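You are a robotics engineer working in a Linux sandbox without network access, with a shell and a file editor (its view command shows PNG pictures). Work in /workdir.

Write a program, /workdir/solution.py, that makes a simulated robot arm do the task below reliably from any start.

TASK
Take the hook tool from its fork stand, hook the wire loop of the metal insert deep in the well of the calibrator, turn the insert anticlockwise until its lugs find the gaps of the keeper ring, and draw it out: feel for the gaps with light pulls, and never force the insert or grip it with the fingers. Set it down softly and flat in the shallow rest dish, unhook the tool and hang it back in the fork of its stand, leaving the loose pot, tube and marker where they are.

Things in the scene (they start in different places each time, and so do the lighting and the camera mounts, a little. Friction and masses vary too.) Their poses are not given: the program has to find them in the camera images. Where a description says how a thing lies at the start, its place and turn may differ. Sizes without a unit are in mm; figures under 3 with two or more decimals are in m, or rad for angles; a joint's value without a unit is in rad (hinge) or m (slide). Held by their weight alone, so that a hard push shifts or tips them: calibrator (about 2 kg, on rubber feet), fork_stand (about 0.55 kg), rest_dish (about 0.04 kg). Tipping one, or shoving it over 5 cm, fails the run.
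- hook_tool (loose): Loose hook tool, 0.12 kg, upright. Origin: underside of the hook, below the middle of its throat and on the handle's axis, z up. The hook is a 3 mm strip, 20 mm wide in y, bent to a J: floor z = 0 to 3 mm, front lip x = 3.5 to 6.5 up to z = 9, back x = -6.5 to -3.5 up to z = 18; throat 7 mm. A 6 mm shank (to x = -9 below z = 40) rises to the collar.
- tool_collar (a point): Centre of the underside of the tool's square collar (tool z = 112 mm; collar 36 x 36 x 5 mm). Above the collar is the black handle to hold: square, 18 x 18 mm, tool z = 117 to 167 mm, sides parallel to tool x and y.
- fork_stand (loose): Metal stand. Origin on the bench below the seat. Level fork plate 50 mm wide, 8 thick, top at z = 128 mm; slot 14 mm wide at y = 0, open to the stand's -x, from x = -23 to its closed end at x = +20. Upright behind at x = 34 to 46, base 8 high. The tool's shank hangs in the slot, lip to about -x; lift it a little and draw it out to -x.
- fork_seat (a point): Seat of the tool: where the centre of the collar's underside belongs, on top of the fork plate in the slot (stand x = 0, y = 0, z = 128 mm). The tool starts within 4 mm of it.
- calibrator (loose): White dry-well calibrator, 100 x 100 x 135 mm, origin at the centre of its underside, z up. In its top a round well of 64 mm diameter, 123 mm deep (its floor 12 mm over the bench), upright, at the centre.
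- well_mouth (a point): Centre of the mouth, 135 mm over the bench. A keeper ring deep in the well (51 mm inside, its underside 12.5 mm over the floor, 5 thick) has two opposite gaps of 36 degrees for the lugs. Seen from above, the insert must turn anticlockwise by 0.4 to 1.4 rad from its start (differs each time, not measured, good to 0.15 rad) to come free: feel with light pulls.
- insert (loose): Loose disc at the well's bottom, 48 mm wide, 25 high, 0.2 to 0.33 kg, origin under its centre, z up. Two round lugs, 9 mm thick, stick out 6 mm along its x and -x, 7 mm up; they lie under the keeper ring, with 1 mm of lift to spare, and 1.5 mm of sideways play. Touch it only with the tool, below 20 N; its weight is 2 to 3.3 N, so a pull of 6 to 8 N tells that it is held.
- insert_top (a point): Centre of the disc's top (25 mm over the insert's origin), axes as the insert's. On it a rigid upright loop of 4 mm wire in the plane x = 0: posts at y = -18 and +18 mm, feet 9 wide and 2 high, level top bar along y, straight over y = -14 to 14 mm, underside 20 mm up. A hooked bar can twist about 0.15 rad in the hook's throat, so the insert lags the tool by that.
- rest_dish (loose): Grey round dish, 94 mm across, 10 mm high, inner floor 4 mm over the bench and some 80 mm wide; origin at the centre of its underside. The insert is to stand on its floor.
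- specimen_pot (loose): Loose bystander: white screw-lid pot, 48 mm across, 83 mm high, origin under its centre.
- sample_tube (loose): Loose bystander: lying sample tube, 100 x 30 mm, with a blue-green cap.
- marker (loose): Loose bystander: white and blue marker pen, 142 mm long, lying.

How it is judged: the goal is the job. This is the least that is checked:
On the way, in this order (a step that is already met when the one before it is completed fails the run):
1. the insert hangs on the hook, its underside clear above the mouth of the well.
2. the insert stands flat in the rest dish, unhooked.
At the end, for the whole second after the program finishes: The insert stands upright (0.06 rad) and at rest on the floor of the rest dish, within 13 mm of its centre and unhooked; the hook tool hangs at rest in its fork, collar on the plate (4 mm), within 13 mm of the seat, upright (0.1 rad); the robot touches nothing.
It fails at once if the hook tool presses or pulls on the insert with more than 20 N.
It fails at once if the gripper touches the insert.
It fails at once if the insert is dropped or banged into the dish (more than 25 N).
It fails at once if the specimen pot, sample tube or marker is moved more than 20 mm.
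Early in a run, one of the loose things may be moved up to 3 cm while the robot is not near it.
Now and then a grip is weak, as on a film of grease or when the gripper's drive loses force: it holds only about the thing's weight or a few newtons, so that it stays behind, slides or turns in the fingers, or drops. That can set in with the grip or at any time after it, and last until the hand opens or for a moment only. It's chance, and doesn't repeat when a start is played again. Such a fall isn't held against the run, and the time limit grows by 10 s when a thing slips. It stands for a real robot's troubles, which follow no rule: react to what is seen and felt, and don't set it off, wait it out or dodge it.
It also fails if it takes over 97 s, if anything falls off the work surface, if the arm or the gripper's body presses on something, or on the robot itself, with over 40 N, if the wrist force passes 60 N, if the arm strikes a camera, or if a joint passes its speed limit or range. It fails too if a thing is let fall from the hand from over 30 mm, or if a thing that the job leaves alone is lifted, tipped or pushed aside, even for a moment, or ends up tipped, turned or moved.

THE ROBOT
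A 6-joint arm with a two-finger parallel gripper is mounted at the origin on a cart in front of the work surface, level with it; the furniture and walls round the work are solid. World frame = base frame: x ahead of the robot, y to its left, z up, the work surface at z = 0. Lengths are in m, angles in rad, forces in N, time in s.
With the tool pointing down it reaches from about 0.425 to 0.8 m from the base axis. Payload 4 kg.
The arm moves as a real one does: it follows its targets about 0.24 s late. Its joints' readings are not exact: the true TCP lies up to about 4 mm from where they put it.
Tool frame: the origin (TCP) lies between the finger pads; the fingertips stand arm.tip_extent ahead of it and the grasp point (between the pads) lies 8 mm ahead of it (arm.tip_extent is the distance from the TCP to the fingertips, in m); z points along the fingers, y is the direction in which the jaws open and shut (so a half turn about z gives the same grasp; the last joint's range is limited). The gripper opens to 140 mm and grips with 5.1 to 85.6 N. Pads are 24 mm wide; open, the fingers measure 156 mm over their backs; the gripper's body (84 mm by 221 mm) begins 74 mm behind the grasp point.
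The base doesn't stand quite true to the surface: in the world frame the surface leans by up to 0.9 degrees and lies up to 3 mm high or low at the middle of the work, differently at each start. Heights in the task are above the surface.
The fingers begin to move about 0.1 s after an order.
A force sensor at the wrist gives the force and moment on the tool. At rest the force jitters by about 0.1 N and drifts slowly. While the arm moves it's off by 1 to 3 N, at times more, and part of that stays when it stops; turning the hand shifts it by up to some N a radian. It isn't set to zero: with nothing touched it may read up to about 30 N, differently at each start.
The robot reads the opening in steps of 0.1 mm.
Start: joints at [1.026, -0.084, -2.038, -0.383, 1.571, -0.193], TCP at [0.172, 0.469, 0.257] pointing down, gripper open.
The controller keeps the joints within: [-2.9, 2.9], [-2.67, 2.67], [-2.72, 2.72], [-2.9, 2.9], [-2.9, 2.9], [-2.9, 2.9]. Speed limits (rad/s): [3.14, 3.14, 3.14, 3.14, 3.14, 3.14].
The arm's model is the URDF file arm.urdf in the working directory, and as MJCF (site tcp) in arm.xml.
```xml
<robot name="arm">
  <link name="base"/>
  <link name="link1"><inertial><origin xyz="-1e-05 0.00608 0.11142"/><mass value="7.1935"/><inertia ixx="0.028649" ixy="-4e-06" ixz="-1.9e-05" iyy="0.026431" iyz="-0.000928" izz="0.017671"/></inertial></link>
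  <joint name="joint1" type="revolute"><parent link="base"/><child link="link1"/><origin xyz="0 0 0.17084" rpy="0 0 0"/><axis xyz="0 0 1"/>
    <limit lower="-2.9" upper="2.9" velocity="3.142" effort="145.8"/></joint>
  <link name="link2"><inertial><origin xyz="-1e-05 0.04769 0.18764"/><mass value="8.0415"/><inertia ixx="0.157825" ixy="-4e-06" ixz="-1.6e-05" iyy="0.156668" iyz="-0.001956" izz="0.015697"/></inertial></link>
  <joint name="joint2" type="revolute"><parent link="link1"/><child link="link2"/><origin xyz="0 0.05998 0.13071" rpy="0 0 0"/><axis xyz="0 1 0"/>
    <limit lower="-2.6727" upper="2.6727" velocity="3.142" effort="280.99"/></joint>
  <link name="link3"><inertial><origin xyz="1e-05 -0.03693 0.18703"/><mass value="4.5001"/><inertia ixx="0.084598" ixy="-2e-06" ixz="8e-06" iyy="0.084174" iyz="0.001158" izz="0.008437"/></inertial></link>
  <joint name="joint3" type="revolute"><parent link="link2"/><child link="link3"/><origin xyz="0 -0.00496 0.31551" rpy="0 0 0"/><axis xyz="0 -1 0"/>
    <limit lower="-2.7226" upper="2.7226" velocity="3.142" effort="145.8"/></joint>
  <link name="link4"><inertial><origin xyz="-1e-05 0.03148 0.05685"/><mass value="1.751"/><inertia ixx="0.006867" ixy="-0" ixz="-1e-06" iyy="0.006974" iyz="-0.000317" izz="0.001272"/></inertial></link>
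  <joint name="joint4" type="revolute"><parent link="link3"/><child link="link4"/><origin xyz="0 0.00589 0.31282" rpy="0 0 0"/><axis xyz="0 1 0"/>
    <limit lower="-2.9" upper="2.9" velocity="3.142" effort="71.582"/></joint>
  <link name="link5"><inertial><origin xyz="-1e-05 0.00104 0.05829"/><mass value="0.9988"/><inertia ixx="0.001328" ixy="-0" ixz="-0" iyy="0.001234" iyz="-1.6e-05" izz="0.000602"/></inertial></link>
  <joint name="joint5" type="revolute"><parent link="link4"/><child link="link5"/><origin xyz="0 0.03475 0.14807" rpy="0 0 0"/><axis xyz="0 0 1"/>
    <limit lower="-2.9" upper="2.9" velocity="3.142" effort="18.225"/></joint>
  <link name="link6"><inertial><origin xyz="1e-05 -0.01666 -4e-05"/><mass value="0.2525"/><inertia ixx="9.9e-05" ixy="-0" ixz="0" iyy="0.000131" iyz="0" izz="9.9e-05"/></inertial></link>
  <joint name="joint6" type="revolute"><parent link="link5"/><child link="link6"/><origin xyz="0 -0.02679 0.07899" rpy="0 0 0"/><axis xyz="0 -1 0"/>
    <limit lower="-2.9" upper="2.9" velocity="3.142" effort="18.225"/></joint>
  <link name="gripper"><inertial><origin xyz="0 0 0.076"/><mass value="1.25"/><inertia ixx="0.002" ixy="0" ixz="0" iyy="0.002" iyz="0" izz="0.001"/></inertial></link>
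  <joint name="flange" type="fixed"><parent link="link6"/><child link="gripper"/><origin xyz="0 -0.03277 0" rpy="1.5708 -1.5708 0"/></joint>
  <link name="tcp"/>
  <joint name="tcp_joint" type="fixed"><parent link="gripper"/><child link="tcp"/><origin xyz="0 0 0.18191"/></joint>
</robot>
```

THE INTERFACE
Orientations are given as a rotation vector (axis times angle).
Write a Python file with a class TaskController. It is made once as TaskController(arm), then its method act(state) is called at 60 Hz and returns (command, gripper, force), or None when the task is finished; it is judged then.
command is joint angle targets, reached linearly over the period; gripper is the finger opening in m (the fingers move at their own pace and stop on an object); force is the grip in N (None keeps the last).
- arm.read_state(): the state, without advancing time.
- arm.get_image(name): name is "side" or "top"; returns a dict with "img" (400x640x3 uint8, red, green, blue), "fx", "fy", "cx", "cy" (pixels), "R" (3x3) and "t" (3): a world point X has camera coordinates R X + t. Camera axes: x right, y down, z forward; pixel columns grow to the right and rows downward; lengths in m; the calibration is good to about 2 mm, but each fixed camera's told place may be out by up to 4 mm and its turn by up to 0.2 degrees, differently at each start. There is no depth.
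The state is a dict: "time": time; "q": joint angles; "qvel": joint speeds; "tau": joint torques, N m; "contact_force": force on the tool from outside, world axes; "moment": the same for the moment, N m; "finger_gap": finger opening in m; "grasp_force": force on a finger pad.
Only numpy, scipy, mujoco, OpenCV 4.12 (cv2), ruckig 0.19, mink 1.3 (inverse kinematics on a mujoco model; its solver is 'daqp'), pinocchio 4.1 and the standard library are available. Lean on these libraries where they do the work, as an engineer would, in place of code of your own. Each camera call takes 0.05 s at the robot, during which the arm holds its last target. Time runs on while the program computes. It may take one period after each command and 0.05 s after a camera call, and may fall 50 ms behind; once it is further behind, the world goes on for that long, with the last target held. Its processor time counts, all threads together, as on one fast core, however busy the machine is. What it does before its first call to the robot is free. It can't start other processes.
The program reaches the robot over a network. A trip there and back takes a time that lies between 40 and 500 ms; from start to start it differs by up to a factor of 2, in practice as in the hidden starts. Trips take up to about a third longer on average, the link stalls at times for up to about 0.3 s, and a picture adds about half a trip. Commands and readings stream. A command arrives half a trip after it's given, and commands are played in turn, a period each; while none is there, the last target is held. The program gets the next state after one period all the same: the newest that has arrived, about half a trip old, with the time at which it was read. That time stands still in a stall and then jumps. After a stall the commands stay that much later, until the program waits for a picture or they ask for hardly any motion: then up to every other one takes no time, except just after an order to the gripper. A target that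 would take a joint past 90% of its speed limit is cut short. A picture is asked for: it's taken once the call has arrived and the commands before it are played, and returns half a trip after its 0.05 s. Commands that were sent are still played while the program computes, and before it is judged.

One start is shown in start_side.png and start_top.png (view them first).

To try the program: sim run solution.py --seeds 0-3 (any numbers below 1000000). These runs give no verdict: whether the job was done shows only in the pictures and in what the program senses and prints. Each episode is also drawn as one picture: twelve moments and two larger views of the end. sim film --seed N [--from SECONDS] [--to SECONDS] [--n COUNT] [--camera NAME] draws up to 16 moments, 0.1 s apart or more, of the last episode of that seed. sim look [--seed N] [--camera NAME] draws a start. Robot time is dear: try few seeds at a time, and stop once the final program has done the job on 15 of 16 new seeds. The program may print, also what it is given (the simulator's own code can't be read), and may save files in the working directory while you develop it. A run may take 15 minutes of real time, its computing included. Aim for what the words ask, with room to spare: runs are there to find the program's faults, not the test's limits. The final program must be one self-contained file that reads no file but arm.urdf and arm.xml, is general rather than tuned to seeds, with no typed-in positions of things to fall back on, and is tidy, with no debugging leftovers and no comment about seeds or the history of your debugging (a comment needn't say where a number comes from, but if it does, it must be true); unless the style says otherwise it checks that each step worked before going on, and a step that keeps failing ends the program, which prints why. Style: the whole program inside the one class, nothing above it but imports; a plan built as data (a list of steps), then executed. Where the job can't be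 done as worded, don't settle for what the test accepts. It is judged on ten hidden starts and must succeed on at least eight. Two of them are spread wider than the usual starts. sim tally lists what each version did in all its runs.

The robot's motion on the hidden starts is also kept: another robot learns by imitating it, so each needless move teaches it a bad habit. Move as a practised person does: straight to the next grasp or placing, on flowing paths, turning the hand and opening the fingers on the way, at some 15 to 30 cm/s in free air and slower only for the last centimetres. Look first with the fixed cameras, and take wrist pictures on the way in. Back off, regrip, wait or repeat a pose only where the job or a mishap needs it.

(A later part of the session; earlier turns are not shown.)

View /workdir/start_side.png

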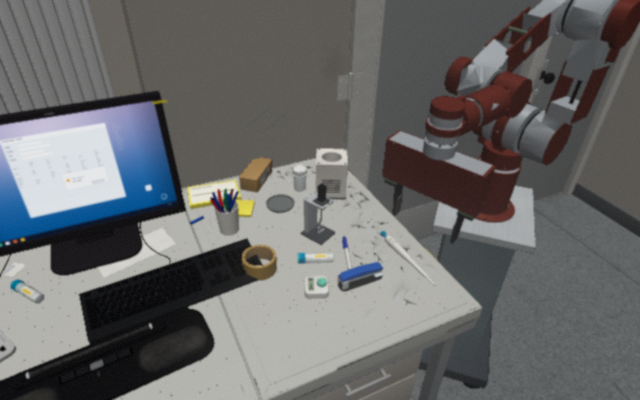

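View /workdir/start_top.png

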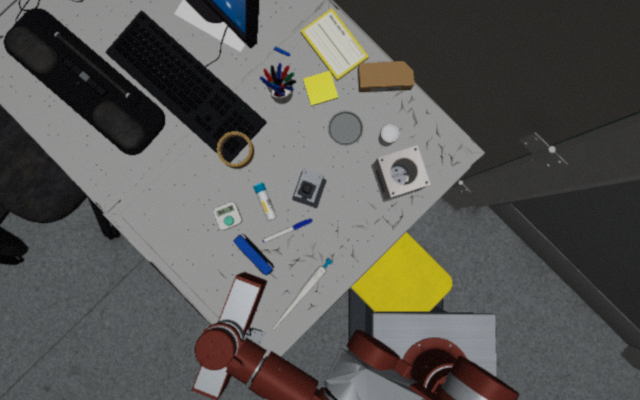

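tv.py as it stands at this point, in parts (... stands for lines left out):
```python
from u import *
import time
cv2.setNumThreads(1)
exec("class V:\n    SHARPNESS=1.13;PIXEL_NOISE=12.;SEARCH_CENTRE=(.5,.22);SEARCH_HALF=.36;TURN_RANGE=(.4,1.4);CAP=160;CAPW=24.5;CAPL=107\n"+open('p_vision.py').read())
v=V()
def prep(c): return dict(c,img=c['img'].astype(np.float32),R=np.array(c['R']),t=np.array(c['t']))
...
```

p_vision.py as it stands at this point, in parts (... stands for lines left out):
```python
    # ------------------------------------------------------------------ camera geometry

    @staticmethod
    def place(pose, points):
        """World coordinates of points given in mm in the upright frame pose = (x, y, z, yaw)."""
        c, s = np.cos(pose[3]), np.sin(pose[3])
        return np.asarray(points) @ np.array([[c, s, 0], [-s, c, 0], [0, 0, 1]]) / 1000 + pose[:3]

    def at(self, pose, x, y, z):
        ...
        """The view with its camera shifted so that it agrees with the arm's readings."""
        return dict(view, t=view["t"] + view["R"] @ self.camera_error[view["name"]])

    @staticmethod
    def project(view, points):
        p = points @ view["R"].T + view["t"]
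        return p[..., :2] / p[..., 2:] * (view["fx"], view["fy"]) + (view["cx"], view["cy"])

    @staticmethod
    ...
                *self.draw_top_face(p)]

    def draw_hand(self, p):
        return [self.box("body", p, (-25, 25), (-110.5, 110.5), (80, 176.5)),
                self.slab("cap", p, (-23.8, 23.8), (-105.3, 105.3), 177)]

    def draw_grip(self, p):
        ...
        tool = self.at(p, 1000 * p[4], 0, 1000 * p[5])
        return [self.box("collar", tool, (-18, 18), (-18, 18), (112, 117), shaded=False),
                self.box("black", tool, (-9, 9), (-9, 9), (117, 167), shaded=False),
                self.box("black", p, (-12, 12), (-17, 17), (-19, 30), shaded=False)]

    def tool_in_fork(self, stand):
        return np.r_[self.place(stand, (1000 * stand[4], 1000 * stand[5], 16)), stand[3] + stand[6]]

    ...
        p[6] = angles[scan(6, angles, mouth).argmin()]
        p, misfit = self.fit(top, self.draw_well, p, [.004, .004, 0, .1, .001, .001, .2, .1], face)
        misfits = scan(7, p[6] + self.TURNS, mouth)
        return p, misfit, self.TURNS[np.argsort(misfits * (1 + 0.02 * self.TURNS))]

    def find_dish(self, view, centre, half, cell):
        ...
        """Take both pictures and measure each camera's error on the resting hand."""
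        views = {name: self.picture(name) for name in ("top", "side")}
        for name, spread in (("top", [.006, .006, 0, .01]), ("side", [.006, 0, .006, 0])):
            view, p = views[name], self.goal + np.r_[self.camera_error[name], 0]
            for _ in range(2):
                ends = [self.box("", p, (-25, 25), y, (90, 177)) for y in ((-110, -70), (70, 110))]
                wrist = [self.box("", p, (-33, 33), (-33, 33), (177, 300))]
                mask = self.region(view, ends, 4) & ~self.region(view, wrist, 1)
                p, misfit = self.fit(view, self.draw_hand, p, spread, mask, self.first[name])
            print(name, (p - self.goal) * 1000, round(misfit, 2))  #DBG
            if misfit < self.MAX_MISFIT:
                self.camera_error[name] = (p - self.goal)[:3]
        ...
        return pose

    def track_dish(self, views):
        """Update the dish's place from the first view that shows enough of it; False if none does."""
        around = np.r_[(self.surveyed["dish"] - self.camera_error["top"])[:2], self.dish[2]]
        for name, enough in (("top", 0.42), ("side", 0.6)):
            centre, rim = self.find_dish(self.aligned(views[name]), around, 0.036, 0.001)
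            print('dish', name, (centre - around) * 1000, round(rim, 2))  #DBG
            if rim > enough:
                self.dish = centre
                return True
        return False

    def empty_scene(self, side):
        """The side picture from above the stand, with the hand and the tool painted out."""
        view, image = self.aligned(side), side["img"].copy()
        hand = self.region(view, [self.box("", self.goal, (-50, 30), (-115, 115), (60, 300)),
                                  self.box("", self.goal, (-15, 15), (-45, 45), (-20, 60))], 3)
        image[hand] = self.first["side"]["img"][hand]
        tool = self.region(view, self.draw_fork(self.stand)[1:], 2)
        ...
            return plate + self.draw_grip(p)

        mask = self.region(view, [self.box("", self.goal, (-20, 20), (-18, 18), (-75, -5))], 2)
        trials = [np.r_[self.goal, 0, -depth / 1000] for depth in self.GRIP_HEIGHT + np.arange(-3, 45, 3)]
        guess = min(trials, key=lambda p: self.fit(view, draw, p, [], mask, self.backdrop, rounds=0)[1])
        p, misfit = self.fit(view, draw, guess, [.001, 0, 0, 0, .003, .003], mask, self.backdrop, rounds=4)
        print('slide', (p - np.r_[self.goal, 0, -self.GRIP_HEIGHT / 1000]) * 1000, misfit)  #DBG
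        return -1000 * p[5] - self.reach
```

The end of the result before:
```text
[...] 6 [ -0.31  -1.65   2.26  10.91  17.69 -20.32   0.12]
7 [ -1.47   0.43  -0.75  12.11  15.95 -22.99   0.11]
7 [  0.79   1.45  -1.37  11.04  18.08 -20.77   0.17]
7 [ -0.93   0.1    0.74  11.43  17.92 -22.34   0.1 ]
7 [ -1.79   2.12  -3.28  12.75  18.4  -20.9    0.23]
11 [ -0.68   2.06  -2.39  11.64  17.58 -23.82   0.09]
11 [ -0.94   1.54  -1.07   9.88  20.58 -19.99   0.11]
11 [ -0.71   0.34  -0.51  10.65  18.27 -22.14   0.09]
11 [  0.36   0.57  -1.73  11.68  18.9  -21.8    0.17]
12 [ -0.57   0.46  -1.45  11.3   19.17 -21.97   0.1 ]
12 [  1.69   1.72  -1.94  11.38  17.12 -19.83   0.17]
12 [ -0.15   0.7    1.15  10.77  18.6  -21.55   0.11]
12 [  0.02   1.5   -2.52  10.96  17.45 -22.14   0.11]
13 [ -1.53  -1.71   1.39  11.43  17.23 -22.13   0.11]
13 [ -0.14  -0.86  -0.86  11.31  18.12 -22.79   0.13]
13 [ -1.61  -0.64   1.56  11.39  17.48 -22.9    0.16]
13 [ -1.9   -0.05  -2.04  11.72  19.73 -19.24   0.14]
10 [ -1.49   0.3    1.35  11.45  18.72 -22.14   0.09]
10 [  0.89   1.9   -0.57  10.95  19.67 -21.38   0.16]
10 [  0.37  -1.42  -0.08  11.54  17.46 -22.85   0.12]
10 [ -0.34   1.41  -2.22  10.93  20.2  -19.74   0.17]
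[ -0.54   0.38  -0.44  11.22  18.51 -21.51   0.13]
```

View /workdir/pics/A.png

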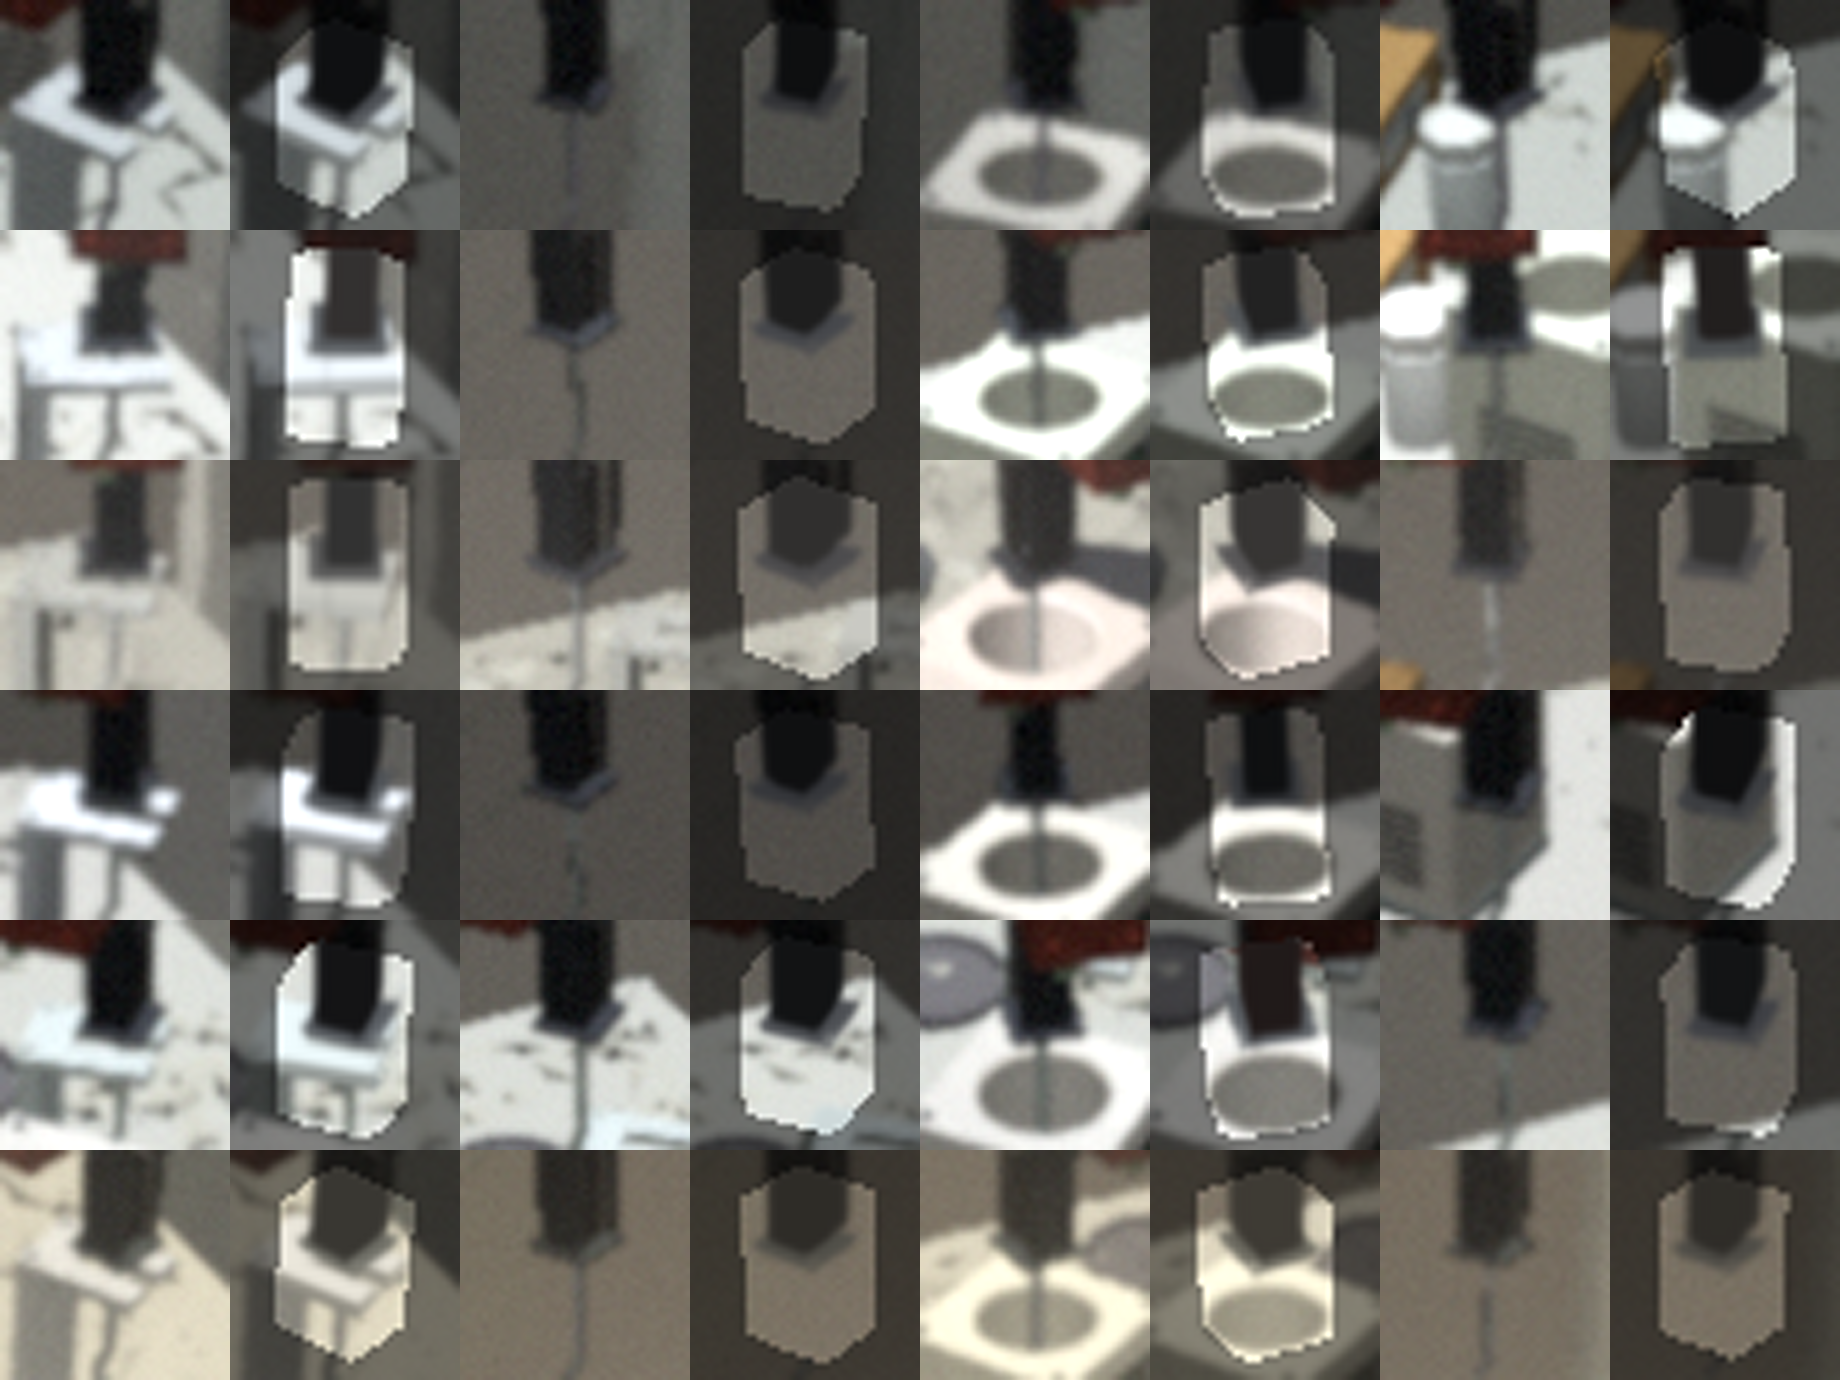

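```bash
cd /workdir; python3 - <<'E'
def sub(s,a,b):
    assert a in s,a
    return s.replace(a,b)
s=open('p_vision.py').read()
s=sub(s,"(80, 176.5)","(83, 179.5)");s=sub(s,"(-105.3, 105.3), 177","(-105, 105), 180");s=sub(s,"(90, 177)","(93, 180)")
s=sub(s,"self.goal + np.r_[self.camera_error[name], 0]","self.jaws() + np.r_[self.camera_error[name], 0]")
s=sub(s,'''                wrist = [self.box("", p, (-33, 33), (-33, 33), (177, 300))]
                mask = self.region(view, ends, 4) & ~self.region(view, wrist, 1)''','''                wrist = np.r_[p[:3], self.state["q"][0]]
                arm = [self.box("", wrist, (-33, 33), (-33, 33), (180, 300)),
                       self.box("", wrist, (-200, 0), (-40, 40), (205, 275))]
                mask = self.region(view, ends, 4) & ~self.region(view, arm, 1)''')
s=sub(s,"print(name, (p - self.goal)","print(name, (p - self.jaws())")
s=sub(s,'self.box("", self.goal, (-50, 30)','self.box("", self.jaws(), (-60, 30)');s=sub(s,'self.box("", self.goal, (-15','self.box("", self.jaws(), (-15')
s=sub(s,"trials = [np.r_[self.goal, 0,","trials = [np.r_[self.jaws(), 0,");s=sub(s,"np.arange(-3, 45, 3)","np.arange(-6, 43, 3)")
s=sub(s,"print('slide', (p - np.r_[self.goal, 0, -self.GRIP_HEIGHT / 1000]) * 1000, misfit)","print('slide %.1f %.2f' % (-1000 * p[5] - self.GRIP_HEIGHT, misfit))")
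s=sub(s,"(-12, 12), (-17, 17), (-19, 30)","(-11.5, 11.5), (-18.5, 18.5), (-19, 30)")
s=sub(s,"[.001, 0, 0, 0, .003, .003]","[.002, 0, 0, 0, .002, .003]")
s=sub(s,"        return -1000 * p[5] - self.reach","        return -1000 * p[5] - self.reach if misfit < self.MAX_MISFIT else 0.0")
s=sub(s,'''"""Update the dish's place from the first view that shows enough of it; False if none does."""''','''"""Follow the dish in the views that show enough of it. The coarser side view counts less."""''')
s=sub(s,'''        for name, enough in (("top", 0.42), ("side", 0.6)):
            centre, rim = self.find_dish(self.aligned(views[name]), around, 0.036, 0.001)''','''        for name, view in views.items():
            enough, least_shift = {"top": (0.42, 0), "side": (0.6, 0.007)}[name]
            centre, rim = self.find_dish(self.aligned(view), around, 0.036, 0.001)''')
s=sub(s,'''            if rim > enough:
                self.dish = centre
                return True
        return False''','''            if rim > enough and np.linalg.norm(centre - self.dish) >= least_shift:
                self.dish = centre
                return''')
s=sub(s,"return p, misfit, self.TURNS[","return p, misfit, self.TURNS[")
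open('p_vision.py','w').write(s)

s=open('p_head.py').read()
a=s.index('    """Draws the');b=s.index("    def load(self")
s=s[:a]+'''    """Draws the insert out of the calibrator with the hook tool and sets it in the rest dish.

    A pose is (x, y, z, yaw) in m and rad. Sizes of things and offsets from a pose are in mm.
    The hand's pose is the TCP's place with the yaw that has the hook's lip towards -x.
    Each step of the plan is a generator that yields once per control period and raises
    Setback when its check fails.
    """

    PERIOD = 1 / 60
    MAX_TRIES = 5
    TRAVEL, CARRY, NEAR = 0.28, 0.2, 0.08            # m/s
    GRIP_FORCE, OPENING = 60.0, 0.05                 # N, m
    GRIP_HEIGHT = 143.0                              # mm from the hook's underside up to the TCP
    SENSOR_HEIGHT = 182.0                            # mm from the TCP up to the flange
    ON_DISC, UNDER_BAR, ON_BAR = 25.0, 32.0, 42.0    # mm from the insert's underside up to the hook's
    BESIDE_BAR = 15.0                                # mm from the bar to the hook's axis, to pass it
    LEAST_SLIDE = 4.5                                # mm; a smaller slide can't be told in a picture
    HELD_PULL = 5.0                                  # N; the arm's lag adds a few more
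    TWIST_LAG = 0.11                                 # rad by which the insert trails the tool
    TURNS = np.arange(0.28, 1.57, 0.04)              # rad; turns that may free the insert
    CUPBOARD = (-np.pi / 4, 0.495)                   # rad, m; the fixed cupboard is just beyond this plane
    WRIST_RANGE, ARM_OFFSET = 2.85, 0.0957           # rad; m from the base axis to the arm's plane

    SEARCH_CENTRE, SEARCH_HALF = (0.5, 0.22), 0.36   # m; the part of the bench within reach
    SHARPNESS = 1.13                                 # steepness of an edge in a picture, 1/pixel
    PIXEL_NOISE = 12.0                               # grey levels
    MAX_MISFIT = 0.5

    class Setback(Exception):
        """A check failed. The remedy is run, then the plan goes on from the step resume, if there is one."""

        def __init__(self, why, resume=None, remedy=None):
            super().__init__(why)
            self.resume, self.remedy = resume, remedy

    def __init__(self, arm):
        cv2.setNumThreads(1)
        self.arm = arm
        model = mujoco.MjModel.from_xml_path("arm.xml")
        self.commanded, self.measured = mink.Configuration(model), mink.Configuration(model)
        self.tcp_task = mink.FrameTask("tcp", "site", position_cost=1, orientation_cost=1)
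        self.state = self.hand = self.goal = None    # newest state; measured and commanded hand pose
        self.opening = self.OPENING
        self.jaw_turn = 0.0                          # yaw of the gripper about the tool's handle
        self.reach = self.GRIP_HEIGHT                # mm from the TCP down to the hook's underside
        self.firm = self.faltered = False            # the grip is firm; it gave way since it was last looked at
        self.loads, self.unloaded = deque(maxlen=12), np.zeros(3)
        self.camera_error = {"top": np.zeros(3), "side": np.zeros(3)}
        self.first, self.surveyed, self.backdrop = {}, {}, None
        self.stand = self.insert = self.dish = None  # in the frame of the arm's readings
        self.turns, self.start_yaw = None, 0.0       # turns yet to try, from the insert's yaw at the start
        self.weight = 0.0                            # N; of the insert

        # name, action, and if the grip gives way meanwhile: (step to go on from, remedy)
        self.plan = [
            ("survey", self.survey, None),
            ("go to the tool", self.go_to_tool, None),
            ("take the tool", self.take_tool, None),
            ("go to the well", self.go_to_well, None),
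            ("enter the well", self.enter_well, ("enter the well", self.look_at_grip)),
            ("hook the loop", self.hook_loop, ("hook the loop", self.regrip_on_insert)),
            ("find the gaps", self.find_gaps, ("hook the loop", self.regrip_on_insert)),
            ("draw the insert out", self.draw_out, None),
            ("set the insert down", self.set_down, ("unhook", self.regrip_on_insert)),
            ("unhook", self.unhook, ("unhook", self.regrip_on_insert)),
            ("hang the tool up", self.hang_tool, ("hang the tool up", self.look_at_grip)),
            ("let go", self.let_go, None),
        ]
        self.script = self.execute()

    def execute(self):
        names, failures, index, remedy = [step[0] for step in self.plan], Counter(), 0, None
        while index < len(self.plan):
            name, action, on_slip = self.plan[index]
            try:
                if remedy:
                    yield from remedy()
                print('== %.1f' % self.state['time'], name)  #DBG
                for _ in action():
                    if on_slip and self.faltered:
                        raise self.Setback("the grip gave way", *on_slip)
                    yield
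                index, remedy = index + 1, None
            except self.Setback as setback:
                failures[name] += 1
                if setback.resume is None or failures[name] >= self.MAX_TRIES:
                    print(f"Stopped at '{name}': {setback}.")
                    return
                print(f"At '{name}': {setback}; going on from '{setback.resume}'.")
                index, remedy = names.index(setback.resume), setback.remedy
        print("Done: the insert stands in the dish and the tool hangs in its fork.")

    def act(self, state):
        self.sense(state)
        try:
            next(self.script)
        except StopIteration:
            return None
        rotation = mink.SO3.from_rpy_radians(np.pi, 0, self.jaws()[3])
        self.tcp_task.set_target(mink.SE3.from_rotation_and_translation(rotation, self.goal[:3]))
        for _ in range(2):
            self.commanded.integrate_inplace(mink.solve_ik(self.commanded, [self.tcp_task], 1, "daqp", 1e-9), 1)
        return self.commanded.q, self.opening, self.GRIP_FORCE

    # ------------------------------------------------------------------ the steps

    def survey(self):
        self.first = {name: self.picture(name) for name in ("top", "side")}
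        top = self.first["top"]
        stand, stand_misfit = self.find_stand(top)
        well, well_misfit, self.turns = self.find_well(top)
        dish, rim = self.find_dish(top, (*self.SEARCH_CENTRE, 0), self.SEARCH_HALF, 0.002)
        self.surveyed = {"stand": stand, "well": well, "dish": dish}
        for name, found in (("stand", stand_misfit < 0.3), ("well", well_misfit < 0.35), ("dish", rim > 0.35)):
            if not found:
                raise self.Setback(f"the {name} is not to be seen", "survey")
        self.choose_jaw_turn()
        print(np.array([stand_misfit, well_misfit, rim]), stand[:2], well[[0, 1, 3, 6]], dish[:2], self.turns[:3], 'jaw', self.jaw_turn)  #DBG
        yield

    def go_to_tool(self):
        above = self.holding(self.tool_in_fork(self.surveyed["stand"]), 0, 0, 68)
        yield from self.move((above, self.TRAVEL, 0))
        yield from self.settle(1.5)
        views = self.align_cameras()
        self.stand = self.locate(self.surveyed["stand"], self.draw_fork, views["side"])
        self.backdrop = self.empty_scene(views["side"])
        self.dish = np.r_[(self.surveyed["dish"] - self.camera_error["top"])[:2], self.stand[2]]
        self.track_dish(views)

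    def take_tool(self):
        self.reach = self.GRIP_HEIGHT
        grasp = self.holding(self.tool_in_fork(self.stand), 0, 0, 0)
        yield from self.move((self.above(grasp), self.CARRY, 6), (grasp, self.CARRY, 0))
        yield from self.settle(2)
        yield from self.open_fingers(self.OPENING)
        if not (yield from self.close_fingers()):
            raise self.Setback("the fingers did not close on the handle", "take the tool")
        yield from self.move((self.at(grasp, 0, 0, 12), self.NEAR, 0))
        if (yield from self.look_at_grip()) or not self.firm:
            raise self.Setback("the grip on the tool is weak", "take the tool")
        self.stand[4:7] = 0

    def go_to_well(self):
        well = self.surveyed["well"]
        insert = self.insert_in_well(well) - np.r_[self.camera_error["top"][:2], -self.stand[2], 0]
        yield from self.move((self.holding(self.stand, -46, 0, 45), 0.15, 14),
                             (self.holding(self.stand, -46, 0, 175), self.TRAVEL, 25),
                             (self.holding(insert, self.BESIDE_BAR, 0, 165), self.TRAVEL, 0))
        yield from self.settle(1.5)
        views = self.align_cameras()
        found = self.locate(well, self.draw_calibrator, views["side"])
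        self.insert = self.insert_in_well(found) + (0, 0, 0, found[3] - well[3])
        self.start_yaw, self.dish[2] = self.insert[3], (found[2] + self.stand[2]) / 2
        self.track_dish(views)
        self.allow_for_slide(views["side"])

    def enter_well(self):
        self.tare()
        entry = self.holding(self.insert, self.BESIDE_BAR, 0, self.UNDER_BAR)
        slow_part = np.clip(1000 * (self.goal - entry)[2], 0, 20)
        if (yield from self.move((self.above(entry), self.CARRY, 8), (self.at(entry, 0, 0, slow_part), self.CARRY, 3),
                                 (entry, 0.03, 0), until=lambda: self.load()[2] > 5)):
            raise self.Setback("the hook met something on its way down", "take the tool", self.hang_tool)
        yield from self.settle(1.5)

    def hook_loop(self):
        """Slide under the bar until the hook's back touches it, then rise until the bar weighs on the hook."""
        if not self.firm or self.reach > self.GRIP_HEIGHT + 15:
            raise self.Setback("the grip is too poor to lift the insert", "hook the loop", self.regrip_on_insert)
        self.tare()
        if not (yield from self.slide_to_bar()):
            raise self.Setback("the hook did not meet the bar", "take the tool", self.withdraw)
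        print('bar x', (self.hand - self.holding(self.insert, -1.5, 0, self.UNDER_BAR)) * 1000)  #DBG
        yield from self.move((self.at(self.goal, 1, 0, 6), 0.025, 0))
        if not (yield from self.feel((0, 0, 1), 12, 4, lambda: self.load()[2] < -1.7, comply=True)):
            raise self.Setback("the hook did not catch the bar", "hook the loop", self.regrip_on_insert)
        print('bar z', (self.hand - self.holding(self.insert, 0, 0, self.ON_BAR)) * 1000)  #DBG
        self.insert = self.at(self.goal, 0, 0, -self.reach - self.ON_BAR)

    def find_gaps(self):
        """Turn the insert, resting on the floor, by the likeliest turns and try a light pull at each."""
        def held():
            return self.load()[2] < -self.HELD_PULL

        while True:
            slack = np.r_[self.goal[:2], self.holding(self.insert, 0, 0, self.ON_BAR - 1.3)[2], self.goal[3]]
            yield from self.move((slack, 0.02, 0))
            yaws = self.start_yaw + self.turns
            yaws += np.sign(yaws - self.insert[3]) * self.TWIST_LAG
            options = [(turn, yaw) for turn, yaw in zip(self.turns, yaws)
                       if self.overreach([(*slack[:3], yaw + self.jaw_turn)]) < 0.008]
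            if not options:
                raise self.Setback("the keeper holds the insert at every turn within reach")
            turn, yaw = options[0]
            for _ in self.move((np.r_[slack[:3], yaw], 0.14, 0), comply=True):
                self.insert[3] = np.clip(self.insert[3], self.goal[3] - self.TWIST_LAG, self.goal[3] + self.TWIST_LAG)
                yield
            yield from self.settle(1.5, comply=True)
            print('turned %.2f' % turn, self.load(12))  #DBG
            self.unloaded[2] += self.load(12)[2]
            if not (yield from self.feel((0, 0, 1), 8, 4, held, comply=True)):
                break
            self.turns = self.turns[abs(self.turns - turn) > 0.14]
        if (yield from self.move((self.at(self.goal, 0, 0, 6), 0.012, 0), until=held, comply=True)):
            raise self.Setback("a lug caught in its gap", "find the gaps")
        slid = yield from self.look_at_grip("top")
        self.weight = -self.load(12)[2]
        print('weight', self.load(12))  #DBG
        if slid or self.weight < 1:
            raise self.Setback("the insert did not come up with the hand", "hook the loop", self.regrip_on_insert)

    def draw_out(self):
        dish = np.r_[self.dish + (0, 0, 0.004), self.yaw_at_dish()]
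        height = self.holding(self.insert, 0, 0, self.ON_BAR + 165)[2]
        if (yield from self.move((self.at(self.goal, 0, 0, 8), 0.03, 1),
                                 (self.above(self.goal, height), self.CARRY, 20),
                                 (self.above(dish, height), self.CARRY, 25),
                                 (self.holding(dish, 0, 0, self.ON_BAR + 40), self.CARRY, 0),
                                 until=lambda: self.load()[2] < -10)):
            raise self.Setback("the insert caught on its way out")
        self.insert = dish
        yield from self.look_at_grip()
        print('weight', self.load(12))  #DBG

    def set_down(self):
        self.insert[:2] = self.dish[:2]
        self.tare()
        self.unloaded[2] += self.weight

        def landed():
            return self.hand[2] - self.goal[2] < 0.006 and self.load(8)[2] > -0.45 * self.weight

        yield from self.move((self.holding(self.insert, 0, 0, self.ON_BAR + 7), self.NEAR, 0))
        if not (yield from self.feel((0, 0, -1), 17, 9, landed)):
            raise self.Setback("the dish did not take the insert's weight")
        print('landed', (self.hand - self.holding(self.insert, 0, 0, self.ON_BAR)) * 1000)  #DBG
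        self.insert = self.at(self.goal, 0, 0, 0.5 - self.reach - self.ON_BAR)

    def unhook(self):
        if not self.firm:
            raise self.Setback("the grip is too poor to go on", "unhook", self.regrip_on_insert)

        def caught():
            return self.load()[0] < -0.5

        under = self.holding(self.insert, 0, 0, self.UNDER_BAR)
        aside = self.at(under, self.BESIDE_BAR + 2, 0, 0)
        if not (yield from self.move((self.above(self.goal, under[2]), 0.03, 1), (aside, 0.035, 0), until=caught)):
            yield from self.wait(1, lambda: caught() or self.length(aside - self.hand) < 0.004)
        print('unhooked', self.load())  #DBG
        if caught():
            yield from self.move((under, 0.03, 0))
            self.insert[2] += 0.003 if self.load()[2] > 1 else -0.003
            yield from self.settle(1)
            raise self.Setback("the hook drags on the insert", "unhook")

    def hang_tool(self):
        """Carry the tool over everything to the fork's mouth, slide it in and lower it on to its seat."""
        mouth, high = self.holding(self.stand, -48, 0, 55), self.holding(self.stand, -48, 0, 175)
        legs = [(self.holding(self.stand, 0, 0, 35), self.NEAR, 6), (self.holding(self.stand, 0, 0, 21), 0.04, 0)]
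        near = np.linalg.norm((self.goal - self.at(self.stand, -24, 0, 0))[:2]) < 0.03
        if not near or self.goal[2] > mouth[2]:
            legs.insert(0, (mouth, self.TRAVEL, 25))
        if not near:
            legs[:0] = [(self.above(self.goal, high[2]), self.TRAVEL, 25), (high, self.TRAVEL, 15)]
        if not (yield from self.move(*legs, until=lambda: self.load()[2] > 7)):
            yield from self.settle(3)
            self.tare()
            seated = yield from self.feel((0, 0, -1), 16, 6, lambda: self.load()[2] > 1.3)
            print('seated', (self.hand - self.holding(self.stand, 0, 0, 16)) * 1000)  #DBG
            if seated:
                return
        raise self.Setback("the collar did not come to rest on the fork")

    def let_go(self):
        yield from self.open_fingers(self.OPENING)
        yield from self.move((self.at(self.goal, 0, 0, 70), self.CARRY, 0))
        yield from self.settle(10)
        side = self.aligned(self.picture("side"))
        mask = self.region(side, self.draw_fork(self.stand), -1)
        p, misfit = self.fit(side, self.draw_fork, self.stand[:7], [.003, 0, .003, 0, .005, .0005, 0], mask)
        print('final', (p - self.stand[:7]) * 1000, round(misfit, 2))  #DBG
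        if misfit > self.MAX_MISFIT or abs(p[4]) > 0.01:
            raise self.Setback("the tool is not seen on its seat")

    def slide_to_bar(self):
        """Move the hook forward under the bar; True if it touches about where the bar should be."""
        def distance():
            return (self.goal - self.insert)[:2] @ (np.cos(self.goal[3]), np.sin(self.goal[3])) * 1000

        def touching():
            return self.load(2)[0] > 0.35

        if not (yield from self.move((self.at(self.goal, min(3 - distance(), 0), 0, 0), 0.025, 0), until=touching)):
            yield from self.feel((-1, 0, 0), distance() + 9, 6, touching)
        return touching() and distance() < 5

    # ------------------------------------------------------------------ remedies

    def regrip_on_insert(self):
        """Stand the tool on the insert's top, take a fresh grip there and lift the hook just clear."""
        for _ in range(self.MAX_TRIES):
            yield from self.look_at_grip()
            low = min(self.goal[2], self.holding(self.insert, 0, 0, self.ON_DISC + 4)[2])
            yield from self.move((np.r_[self.goal[:2], low, self.insert[3]], 0.03, 0))
            yield from self.settle(2)
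            self.tare()
            self.reach = self.GRIP_HEIGHT
            grasp = self.above(self.goal, self.holding(self.insert, 0, 0, self.ON_DISC)[2])
            depth = 1000 * (self.goal - grasp)[2] + 3
            yield from self.feel((0, 0, -1), depth, 7, lambda: self.load()[2] > 1)
            print('stood', (self.hand - grasp) * 1000, self.state['time'])  #DBG
            if self.goal[2] - grasp[2] > 0.004:
                self.opening = 0.026
                yield from self.wait(0.1)
                yield from self.move((grasp, self.CARRY, 0))
                yield from self.settle(4)
            else:
                self.insert[2] += max(self.goal[2] - grasp[2], -0.002)
            yield from self.open_fingers(0.026)
            yield from self.close_fingers()
            yield from self.move((self.at(self.goal, 0, 0, self.UNDER_BAR - self.ON_DISC), 0.03, 0))
            yield from self.settle(1)
            if self.firm and not self.faltered:
                return
        raise self.Setback("the grip stays weak")

    def withdraw(self):
        """Back away from the loop and return the tool to its fork, where it hangs straight again."""
        yield from self.move((self.holding(self.insert, self.BESIDE_BAR, 0, self.UNDER_BAR), 0.03, 0))
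        yield from self.hang_tool()

    # ------------------------------------------------------------------ where the hand goes

    def holding(self, pose, x, y, z):
        """The hand's pose that puts the hook's underside at (x, y, z) mm from a pose."""
        return self.at(pose, x, y, z + self.reach)

    def above(self, pose, height=None):
        """The pose at another height: by default, the hand's present one."""
        return np.r_[pose[:2], self.goal[2] if height is None else height, pose[3]]

    def jaws(self):
        """The commanded pose of the gripper, whose jaws open along its y."""
        return self.goal + (0, 0, 0, self.jaw_turn)

    def overreach(self, poses):
        """How far (m) the worst of some gripper poses is past the cupboard's plane or the wrist's range."""
        x, y, _, yaw = np.transpose(poses)
        bearing, distance = self.CUPBOARD
        ahead, across = np.cos(yaw - bearing), abs(np.sin(yaw - bearing))
        body = np.maximum(0.111 * across + 0.025 * abs(ahead), 0.025 * across - 0.06 * ahead)
        wrist = np.arctan2(y, x) - np.arcsin(self.ARM_OFFSET / np.hypot(x, y)) - yaw
        return max(0, np.max(x * np.cos(bearing) + y * np.sin(bearing) + body - distance),
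                   0.2 * np.max(abs(wrist) - self.WRIST_RANGE))

    def choose_jaw_turn(self):
        """Pick the pair of the handle's faces to grip that leaves room for the whole job."""
        insert = self.insert_in_well(self.surveyed["well"])
        route = np.vstack([np.linspace(self.surveyed["stand"][:4], self.at(insert, self.BESIDE_BAR, 0, 0), 10),
                           np.linspace(insert, insert + (0, 0, 0, self.turns[0] + 0.3), 10)])
        self.jaw_turn = min((0, np.pi / 2, -np.pi / 2), key=lambda turn: self.overreach(route + (0, 0, 0, turn)))
        self.goal[3] -= self.jaw_turn

    def yaw_at_dish(self):
        """The yaw nearest the stand's that leaves room to reach the dish, unhook and go on to the stand."""
        def cost(yaw):
            dish = np.r_[self.dish, yaw]
            route = np.vstack([np.linspace(self.goal, dish, 12)[2:],
                               np.linspace(self.at(dish, self.BESIDE_BAR + 2, 0, 0), self.stand[:4], 12)])
            return 1000 * self.overreach(route + (0, 0, 0, self.jaw_turn)) + abs(yaw - self.stand[3])

        return min(self.stand[3] + np.linspace(-1.6, 1.6, 41), key=cost)

    # ------------------------------------------------------------------ the grip

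    def close_fingers(self):
        self.opening, self.faltered = 0.0, False
        return (yield from self.wait(1.5, lambda: self.firm))

    def open_fingers(self, opening):
        self.opening = opening
        if not (yield from self.wait(2, lambda: self.state["finger_gap"] > 0.8 * opening)):
            raise self.Setback("the fingers do not open")

    def look_at_grip(self, *more_cameras):
        """Pause for a picture of the grip, and of the dish on the way to it; True if the tool has slid."""
        yield from self.settle(1.5)
        views = {name: self.picture(name) for name in (*more_cameras, "side")}
        self.track_dish(views)
        return self.allow_for_slide(views["side"])

    def allow_for_slide(self, side):
        if self.state["finger_gap"] < 0.012:
            raise self.Setback("the tool has fallen out of the fingers")
        slide, self.faltered = self.measure_slide(side), False
        if abs(slide) > self.LEAST_SLIDE:
            self.reach += slide
        return slide > self.LEAST_SLIDE

    # ------------------------------------------------------------------ moving and feeling

    def sense(self, state):
        self.state = state
        self.measured.update(state["q"])
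        frame = self.measured.get_transform_frame_to_world("tcp", "site")
        rotation = mink.SO3.from_z_radians(-self.jaw_turn) @ frame.rotation()
        self.hand = np.r_[frame.translation(), rotation.compute_yaw_radians()]
        if self.goal is None:
            self.goal = self.hand.copy()
            self.commanded.update(state["q"])
        firm = 0.015 < state["finger_gap"] < 0.021 and state["grasp_force"] > 0.93 * self.GRIP_FORCE
        self.firm, self.faltered = firm, self.faltered or (self.firm and not firm and not self.opening)
        # Sideways forces on the hook show far more cleanly in the moment than in the force.
        moment = rotation.inverse().apply(np.asarray(state["moment"]))
        lever = (self.SENSOR_HEIGHT + self.GRIP_HEIGHT) / 1000
        self.loads.append((moment[1] / lever, moment[0] / lever, state["contact_force"][2]))

'''+s[b:]
s=sub(s,"def wait(self, seconds, until, comply","def wait(self, seconds, until=None, comply")
s=sub(s,'''self.PERIOD)):
            if until():
                return True''','''self.PERIOD)):
            if until and until():
                return True''')
open('p_head.py','w').write(s)
s=open('p_vision.py').read()
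s=sub(s,"    def tool_in_fork",'''    @staticmethod
    def insert_in_well(well):
        return np.r_[well[:2] + well[4:6], well[2] + 0.012, well[6]]

    def tool_in_fork''');open('p_vision.py','w').write(s)
E
sh r.sh 1,4,9,15 > o.log 2>&1; grep -vE '==|drawn|printed' o.log | cut -c1-170; python3 gf.py 1 4 9 15
```

```text
seed 1: ran (38.46 s, 0.7 s of it while the program computed)
  peaks (forces smoothed over 0.04 s; joint_speed as a share of its limit): {'wrist_N': 5.33, 'joint_speed': 0.28}
    [0.1  0.08 0.87] [0.51 0.1 ] [0.58 0.27 0.31 0.32] [0.64 0.05] [0.8  0.84 0.76] jaw 0
    top [-3.74  5.06  0.   -2.31] 0.1
    side [-1.93  0.    0.58  0.  ] 0.12
    locate [ 511.63   90.09    0.11 -296.84] [-2.44 -0.02  0.  ] moved [ 0.15 -0.81  0.   66.84]
    dish top [22.31 -9.62  0.  ] 0.75
    dish side [20.53 -7.15  0.  ] 0.37
    slide 0.4 0.12
    top [-3.35  3.24  0.   -6.26] 0.14
    side [-1.23  0.   -0.09  0.  ] 0.15
    locate [580.6  271.64   0.02 312.97] [-0.47 -0.    0.  ] moved [-0.01  0.01  0.   -5.57]
    dish top [22.01 -9.93  0.  ] 0.82
    slide -0.4 0.20
    bar x [1.99 0.71 0.09 0.04]
    bar z [ 1.18  0.32 -0.04 -0.05]
    turned 0.80 [-0.34  0.16  0.65]
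    dish top [22.05 -9.9   0.  ] 0.82
    slide -0.8 0.11
    weight [-0.1   0.16 -2.99]
    dish side [ 25.74 -34.52   0.  ] 0.37
    slide -2.1 0.19
    weight [ 0.2  -0.   -2.94]
    landed [ 0.49  0.06 -1.35  0.05]
    unhooked [ 0.03  0.   -0.63]
    seated [ 0.24 -0.01  0.23  0.01]
    final [-3.08  0.    0.8   0.    1.67  0.18  0.  ] 0.16
    Done: the insert stands in the dish and the tool hangs in its fork.
seed 4: ran (37.2 s, 0.74 s of it while the program computed)
  peaks (forces smoothed over 0.04 s; joint_speed as a share of its limit): {'wrist_N': 8.39, 'joint_speed': 0.27}
    [0.12 0.13 0.8 ] [0.35 0.36] [ 0.55  0.26 -0.3  -0.31] [0.65 0.09] [0.88 0.84 0.92] jaw 0
    top [-3.72  3.85  0.   -4.43] 0.18
    side [ 1.16  0.   -0.98  0.  ] 0.19
    locate [356.28 352.31   4.9  371.41] [-0.38  0.13 -0.  ] moved [-0.11 -0.2   0.   12.42]
    dish top [-0.83  0.68  0.  ] 0.78
    dish side [14.87  0.08  0.  ] 0.43
    slide -0.2 0.13
    top [-4.64  4.23  0.   -4.96] 0.13
    side [ 1.03  0.   -2.41  0.  ] 0.1
    locate [ 552.34  253.33    1.9  -295.77] [ 0.28 -0.09 -0.  ] moved [ 0.34 -0.34 -0.    8.9 ]
    dish top [13.51 -7.31  0.  ] 0.53
    slide 0.1 0.18
    bar x [ 1.06 -0.39  0.1  -0.1 ]
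    bar z [ 0.2  -0.29  2.32  0.02]
    turned 0.88 [0.29 0.55 0.7 ]
    dish top [17.21 -5.81  0.  ] 0.64
    slide 0.2 0.13
    weight [ 0.08  0.62 -3.32]
    dish side [15.18 -2.39  0.  ] 0.35
    slide 0.2 0.18
    weight [ 0.1  -0.09 -3.46]
    landed [ 0.53  0.01 -0.18  0.02]
    unhooked [-0.02  0.02 -0.24]
    seated [0.52 0.33 0.1  0.  ]
    final [-3.13  0.    1.71  0.    4.33 -1.12  0.  ] 0.09
    Done: the insert stands in the dish and the tool hangs in its fork.
seed 9: ran (34.93 s, 0.71 s of it while the program computed)
  peaks (forces smoothed over 0.04 s; joint_speed as a share of its limit): {'wrist_N': 28.1, 'joint_speed': 0.56}
    [0.08 0.08 0.63] [0.41 0.32] [0.66 0.09 0.19 0.18] [0.62 0.52] [0.56 0.52 0.6 ] jaw 1.5707963267948966
    top [ 2.44  1.75  0.   -4.51] 0.14
    side [ 1.68  0.   -5.96  0.  ] 0.11
    locate [ 407.4   319.3    -1.79 -147.76] [-1.14 -0.   -0.  ] moved [ 0.21 -0.4   0.   64.46]
    dish top [1.93 0.95 0.  ] 0.62
    dish side [-34.92 -24.3    0.  ] 0.5
    slide 0.4 0.10
    top [ 2.87  1.65  0.   -3.66] 0.04
    side [ 3.54  0.   -7.12  0.  ] 0.09
    locate [654.98  92.74  -3.23 194.93] [-0.61  0.55 -0.  ] moved [-0.03  0.05 -0.   -3.8 ]
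    dish top [1.04 1.03 0.  ] 0.62
    slide 0.0 0.18
    bar x [ 2.38  0.43  0.07 -0.03]
    bar z [1.57 0.33 1.04 0.03]
    turned 0.56 [ 0.1  -0.1   0.21]
    dish top [ 0.49 -0.28  0.  ] 0.62
    slide -0.5 0.10
    weight [-0.09 -0.05 -3.2 ]
    dish side [-21.78  24.43   0.  ] 0.4
    slide -1.8 0.14
    weight [ 0.27  0.01 -0.47]
    Stopped at 'set the insert down': the dish did not take the insert's weight.
seed 15: ran (40.73 s, 0.75 s of it while the program computed)
  peaks (forces smoothed over 0.04 s; joint_speed as a share of its limit): {'wrist_N': 6.07, 'joint_speed': 0.41}
    [0.09 0.11 0.55] [0.45 0.08] [ 0.53  0.19 -0.32 -0.26] [0.49 0.33] [0.96 0.92 1.  ] jaw 0
    top [ 0.15  2.32  0.   -0.78] 0.06
    side [-1.    0.   -5.34  0.  ] 0.12
    locate [455.23  77.78  -4.95 -90.57] [-2.09  0.79  0.  ] moved [ 0.1  -0.53 -0.   41.59]
    dish top [0.53 0.02 0.  ] 0.57
    dish side [20.43 16.46  0.  ] 0.93
    slide 11.4 0.13
    At 'take the tool': the grip on the tool is weak; going on from 'take the tool'.
    dish side [20.47 16.5   0.  ] 0.93
    slide 2.4 0.12
    top [ 0.17  0.95  0.   -2.04] 0.09
    side [-0.37  0.   -5.35  0.  ] 0.09
    locate [ 531.32  188.81   -3.63 -318.31] [-1.14  0.27  0.  ] moved [-0.08  0.13  0.   -1.41]
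    dish top [20.32 16.71  0.  ] 0.59
    slide 0.7 0.16
    bar x [ 0.58 -0.19  0.04 -0.05]
    bar z [-0.27 -0.1   0.75 -0.01]
    turned 0.96 [-0.28 -0.37  0.46]
    dish top [20.22 16.93  0.  ] 0.58
    slide 0.2 0.09
    weight [ 0.09 -0.21 -3.39]
    dish side [19.53 15.86  0.  ] 0.88
    slide 0.9 0.13
    weight [ 0.06  0.1  -3.23]
    landed [0.54 0.32 2.74 0.04]
    unhooked [-0.51 -0.18 -0.01]
    At 'unhook': the hook drags on the insert; going on from 'unhook'.
    unhooked [ 0.02 -0.08 -0.36]
    seated [ 0.3  -0.    0.08  0.01]
    final [-0.11  0.   -1.36  0.   -0.41 -1.83  0.  ] 0.09
    Done: the insert stands in the dish and the tool hangs in its fork.
4 run
1 5.96:61 35.78:0
4 4.62:60 34.47:7 34.50:0
9 5.03:61
15 5.74:61 5.94:45 5.96:25 5.97:19 5.98:11 6.00:6 6.02:5 7.79:0 8.35:60 38.08:12 38.09:0
```

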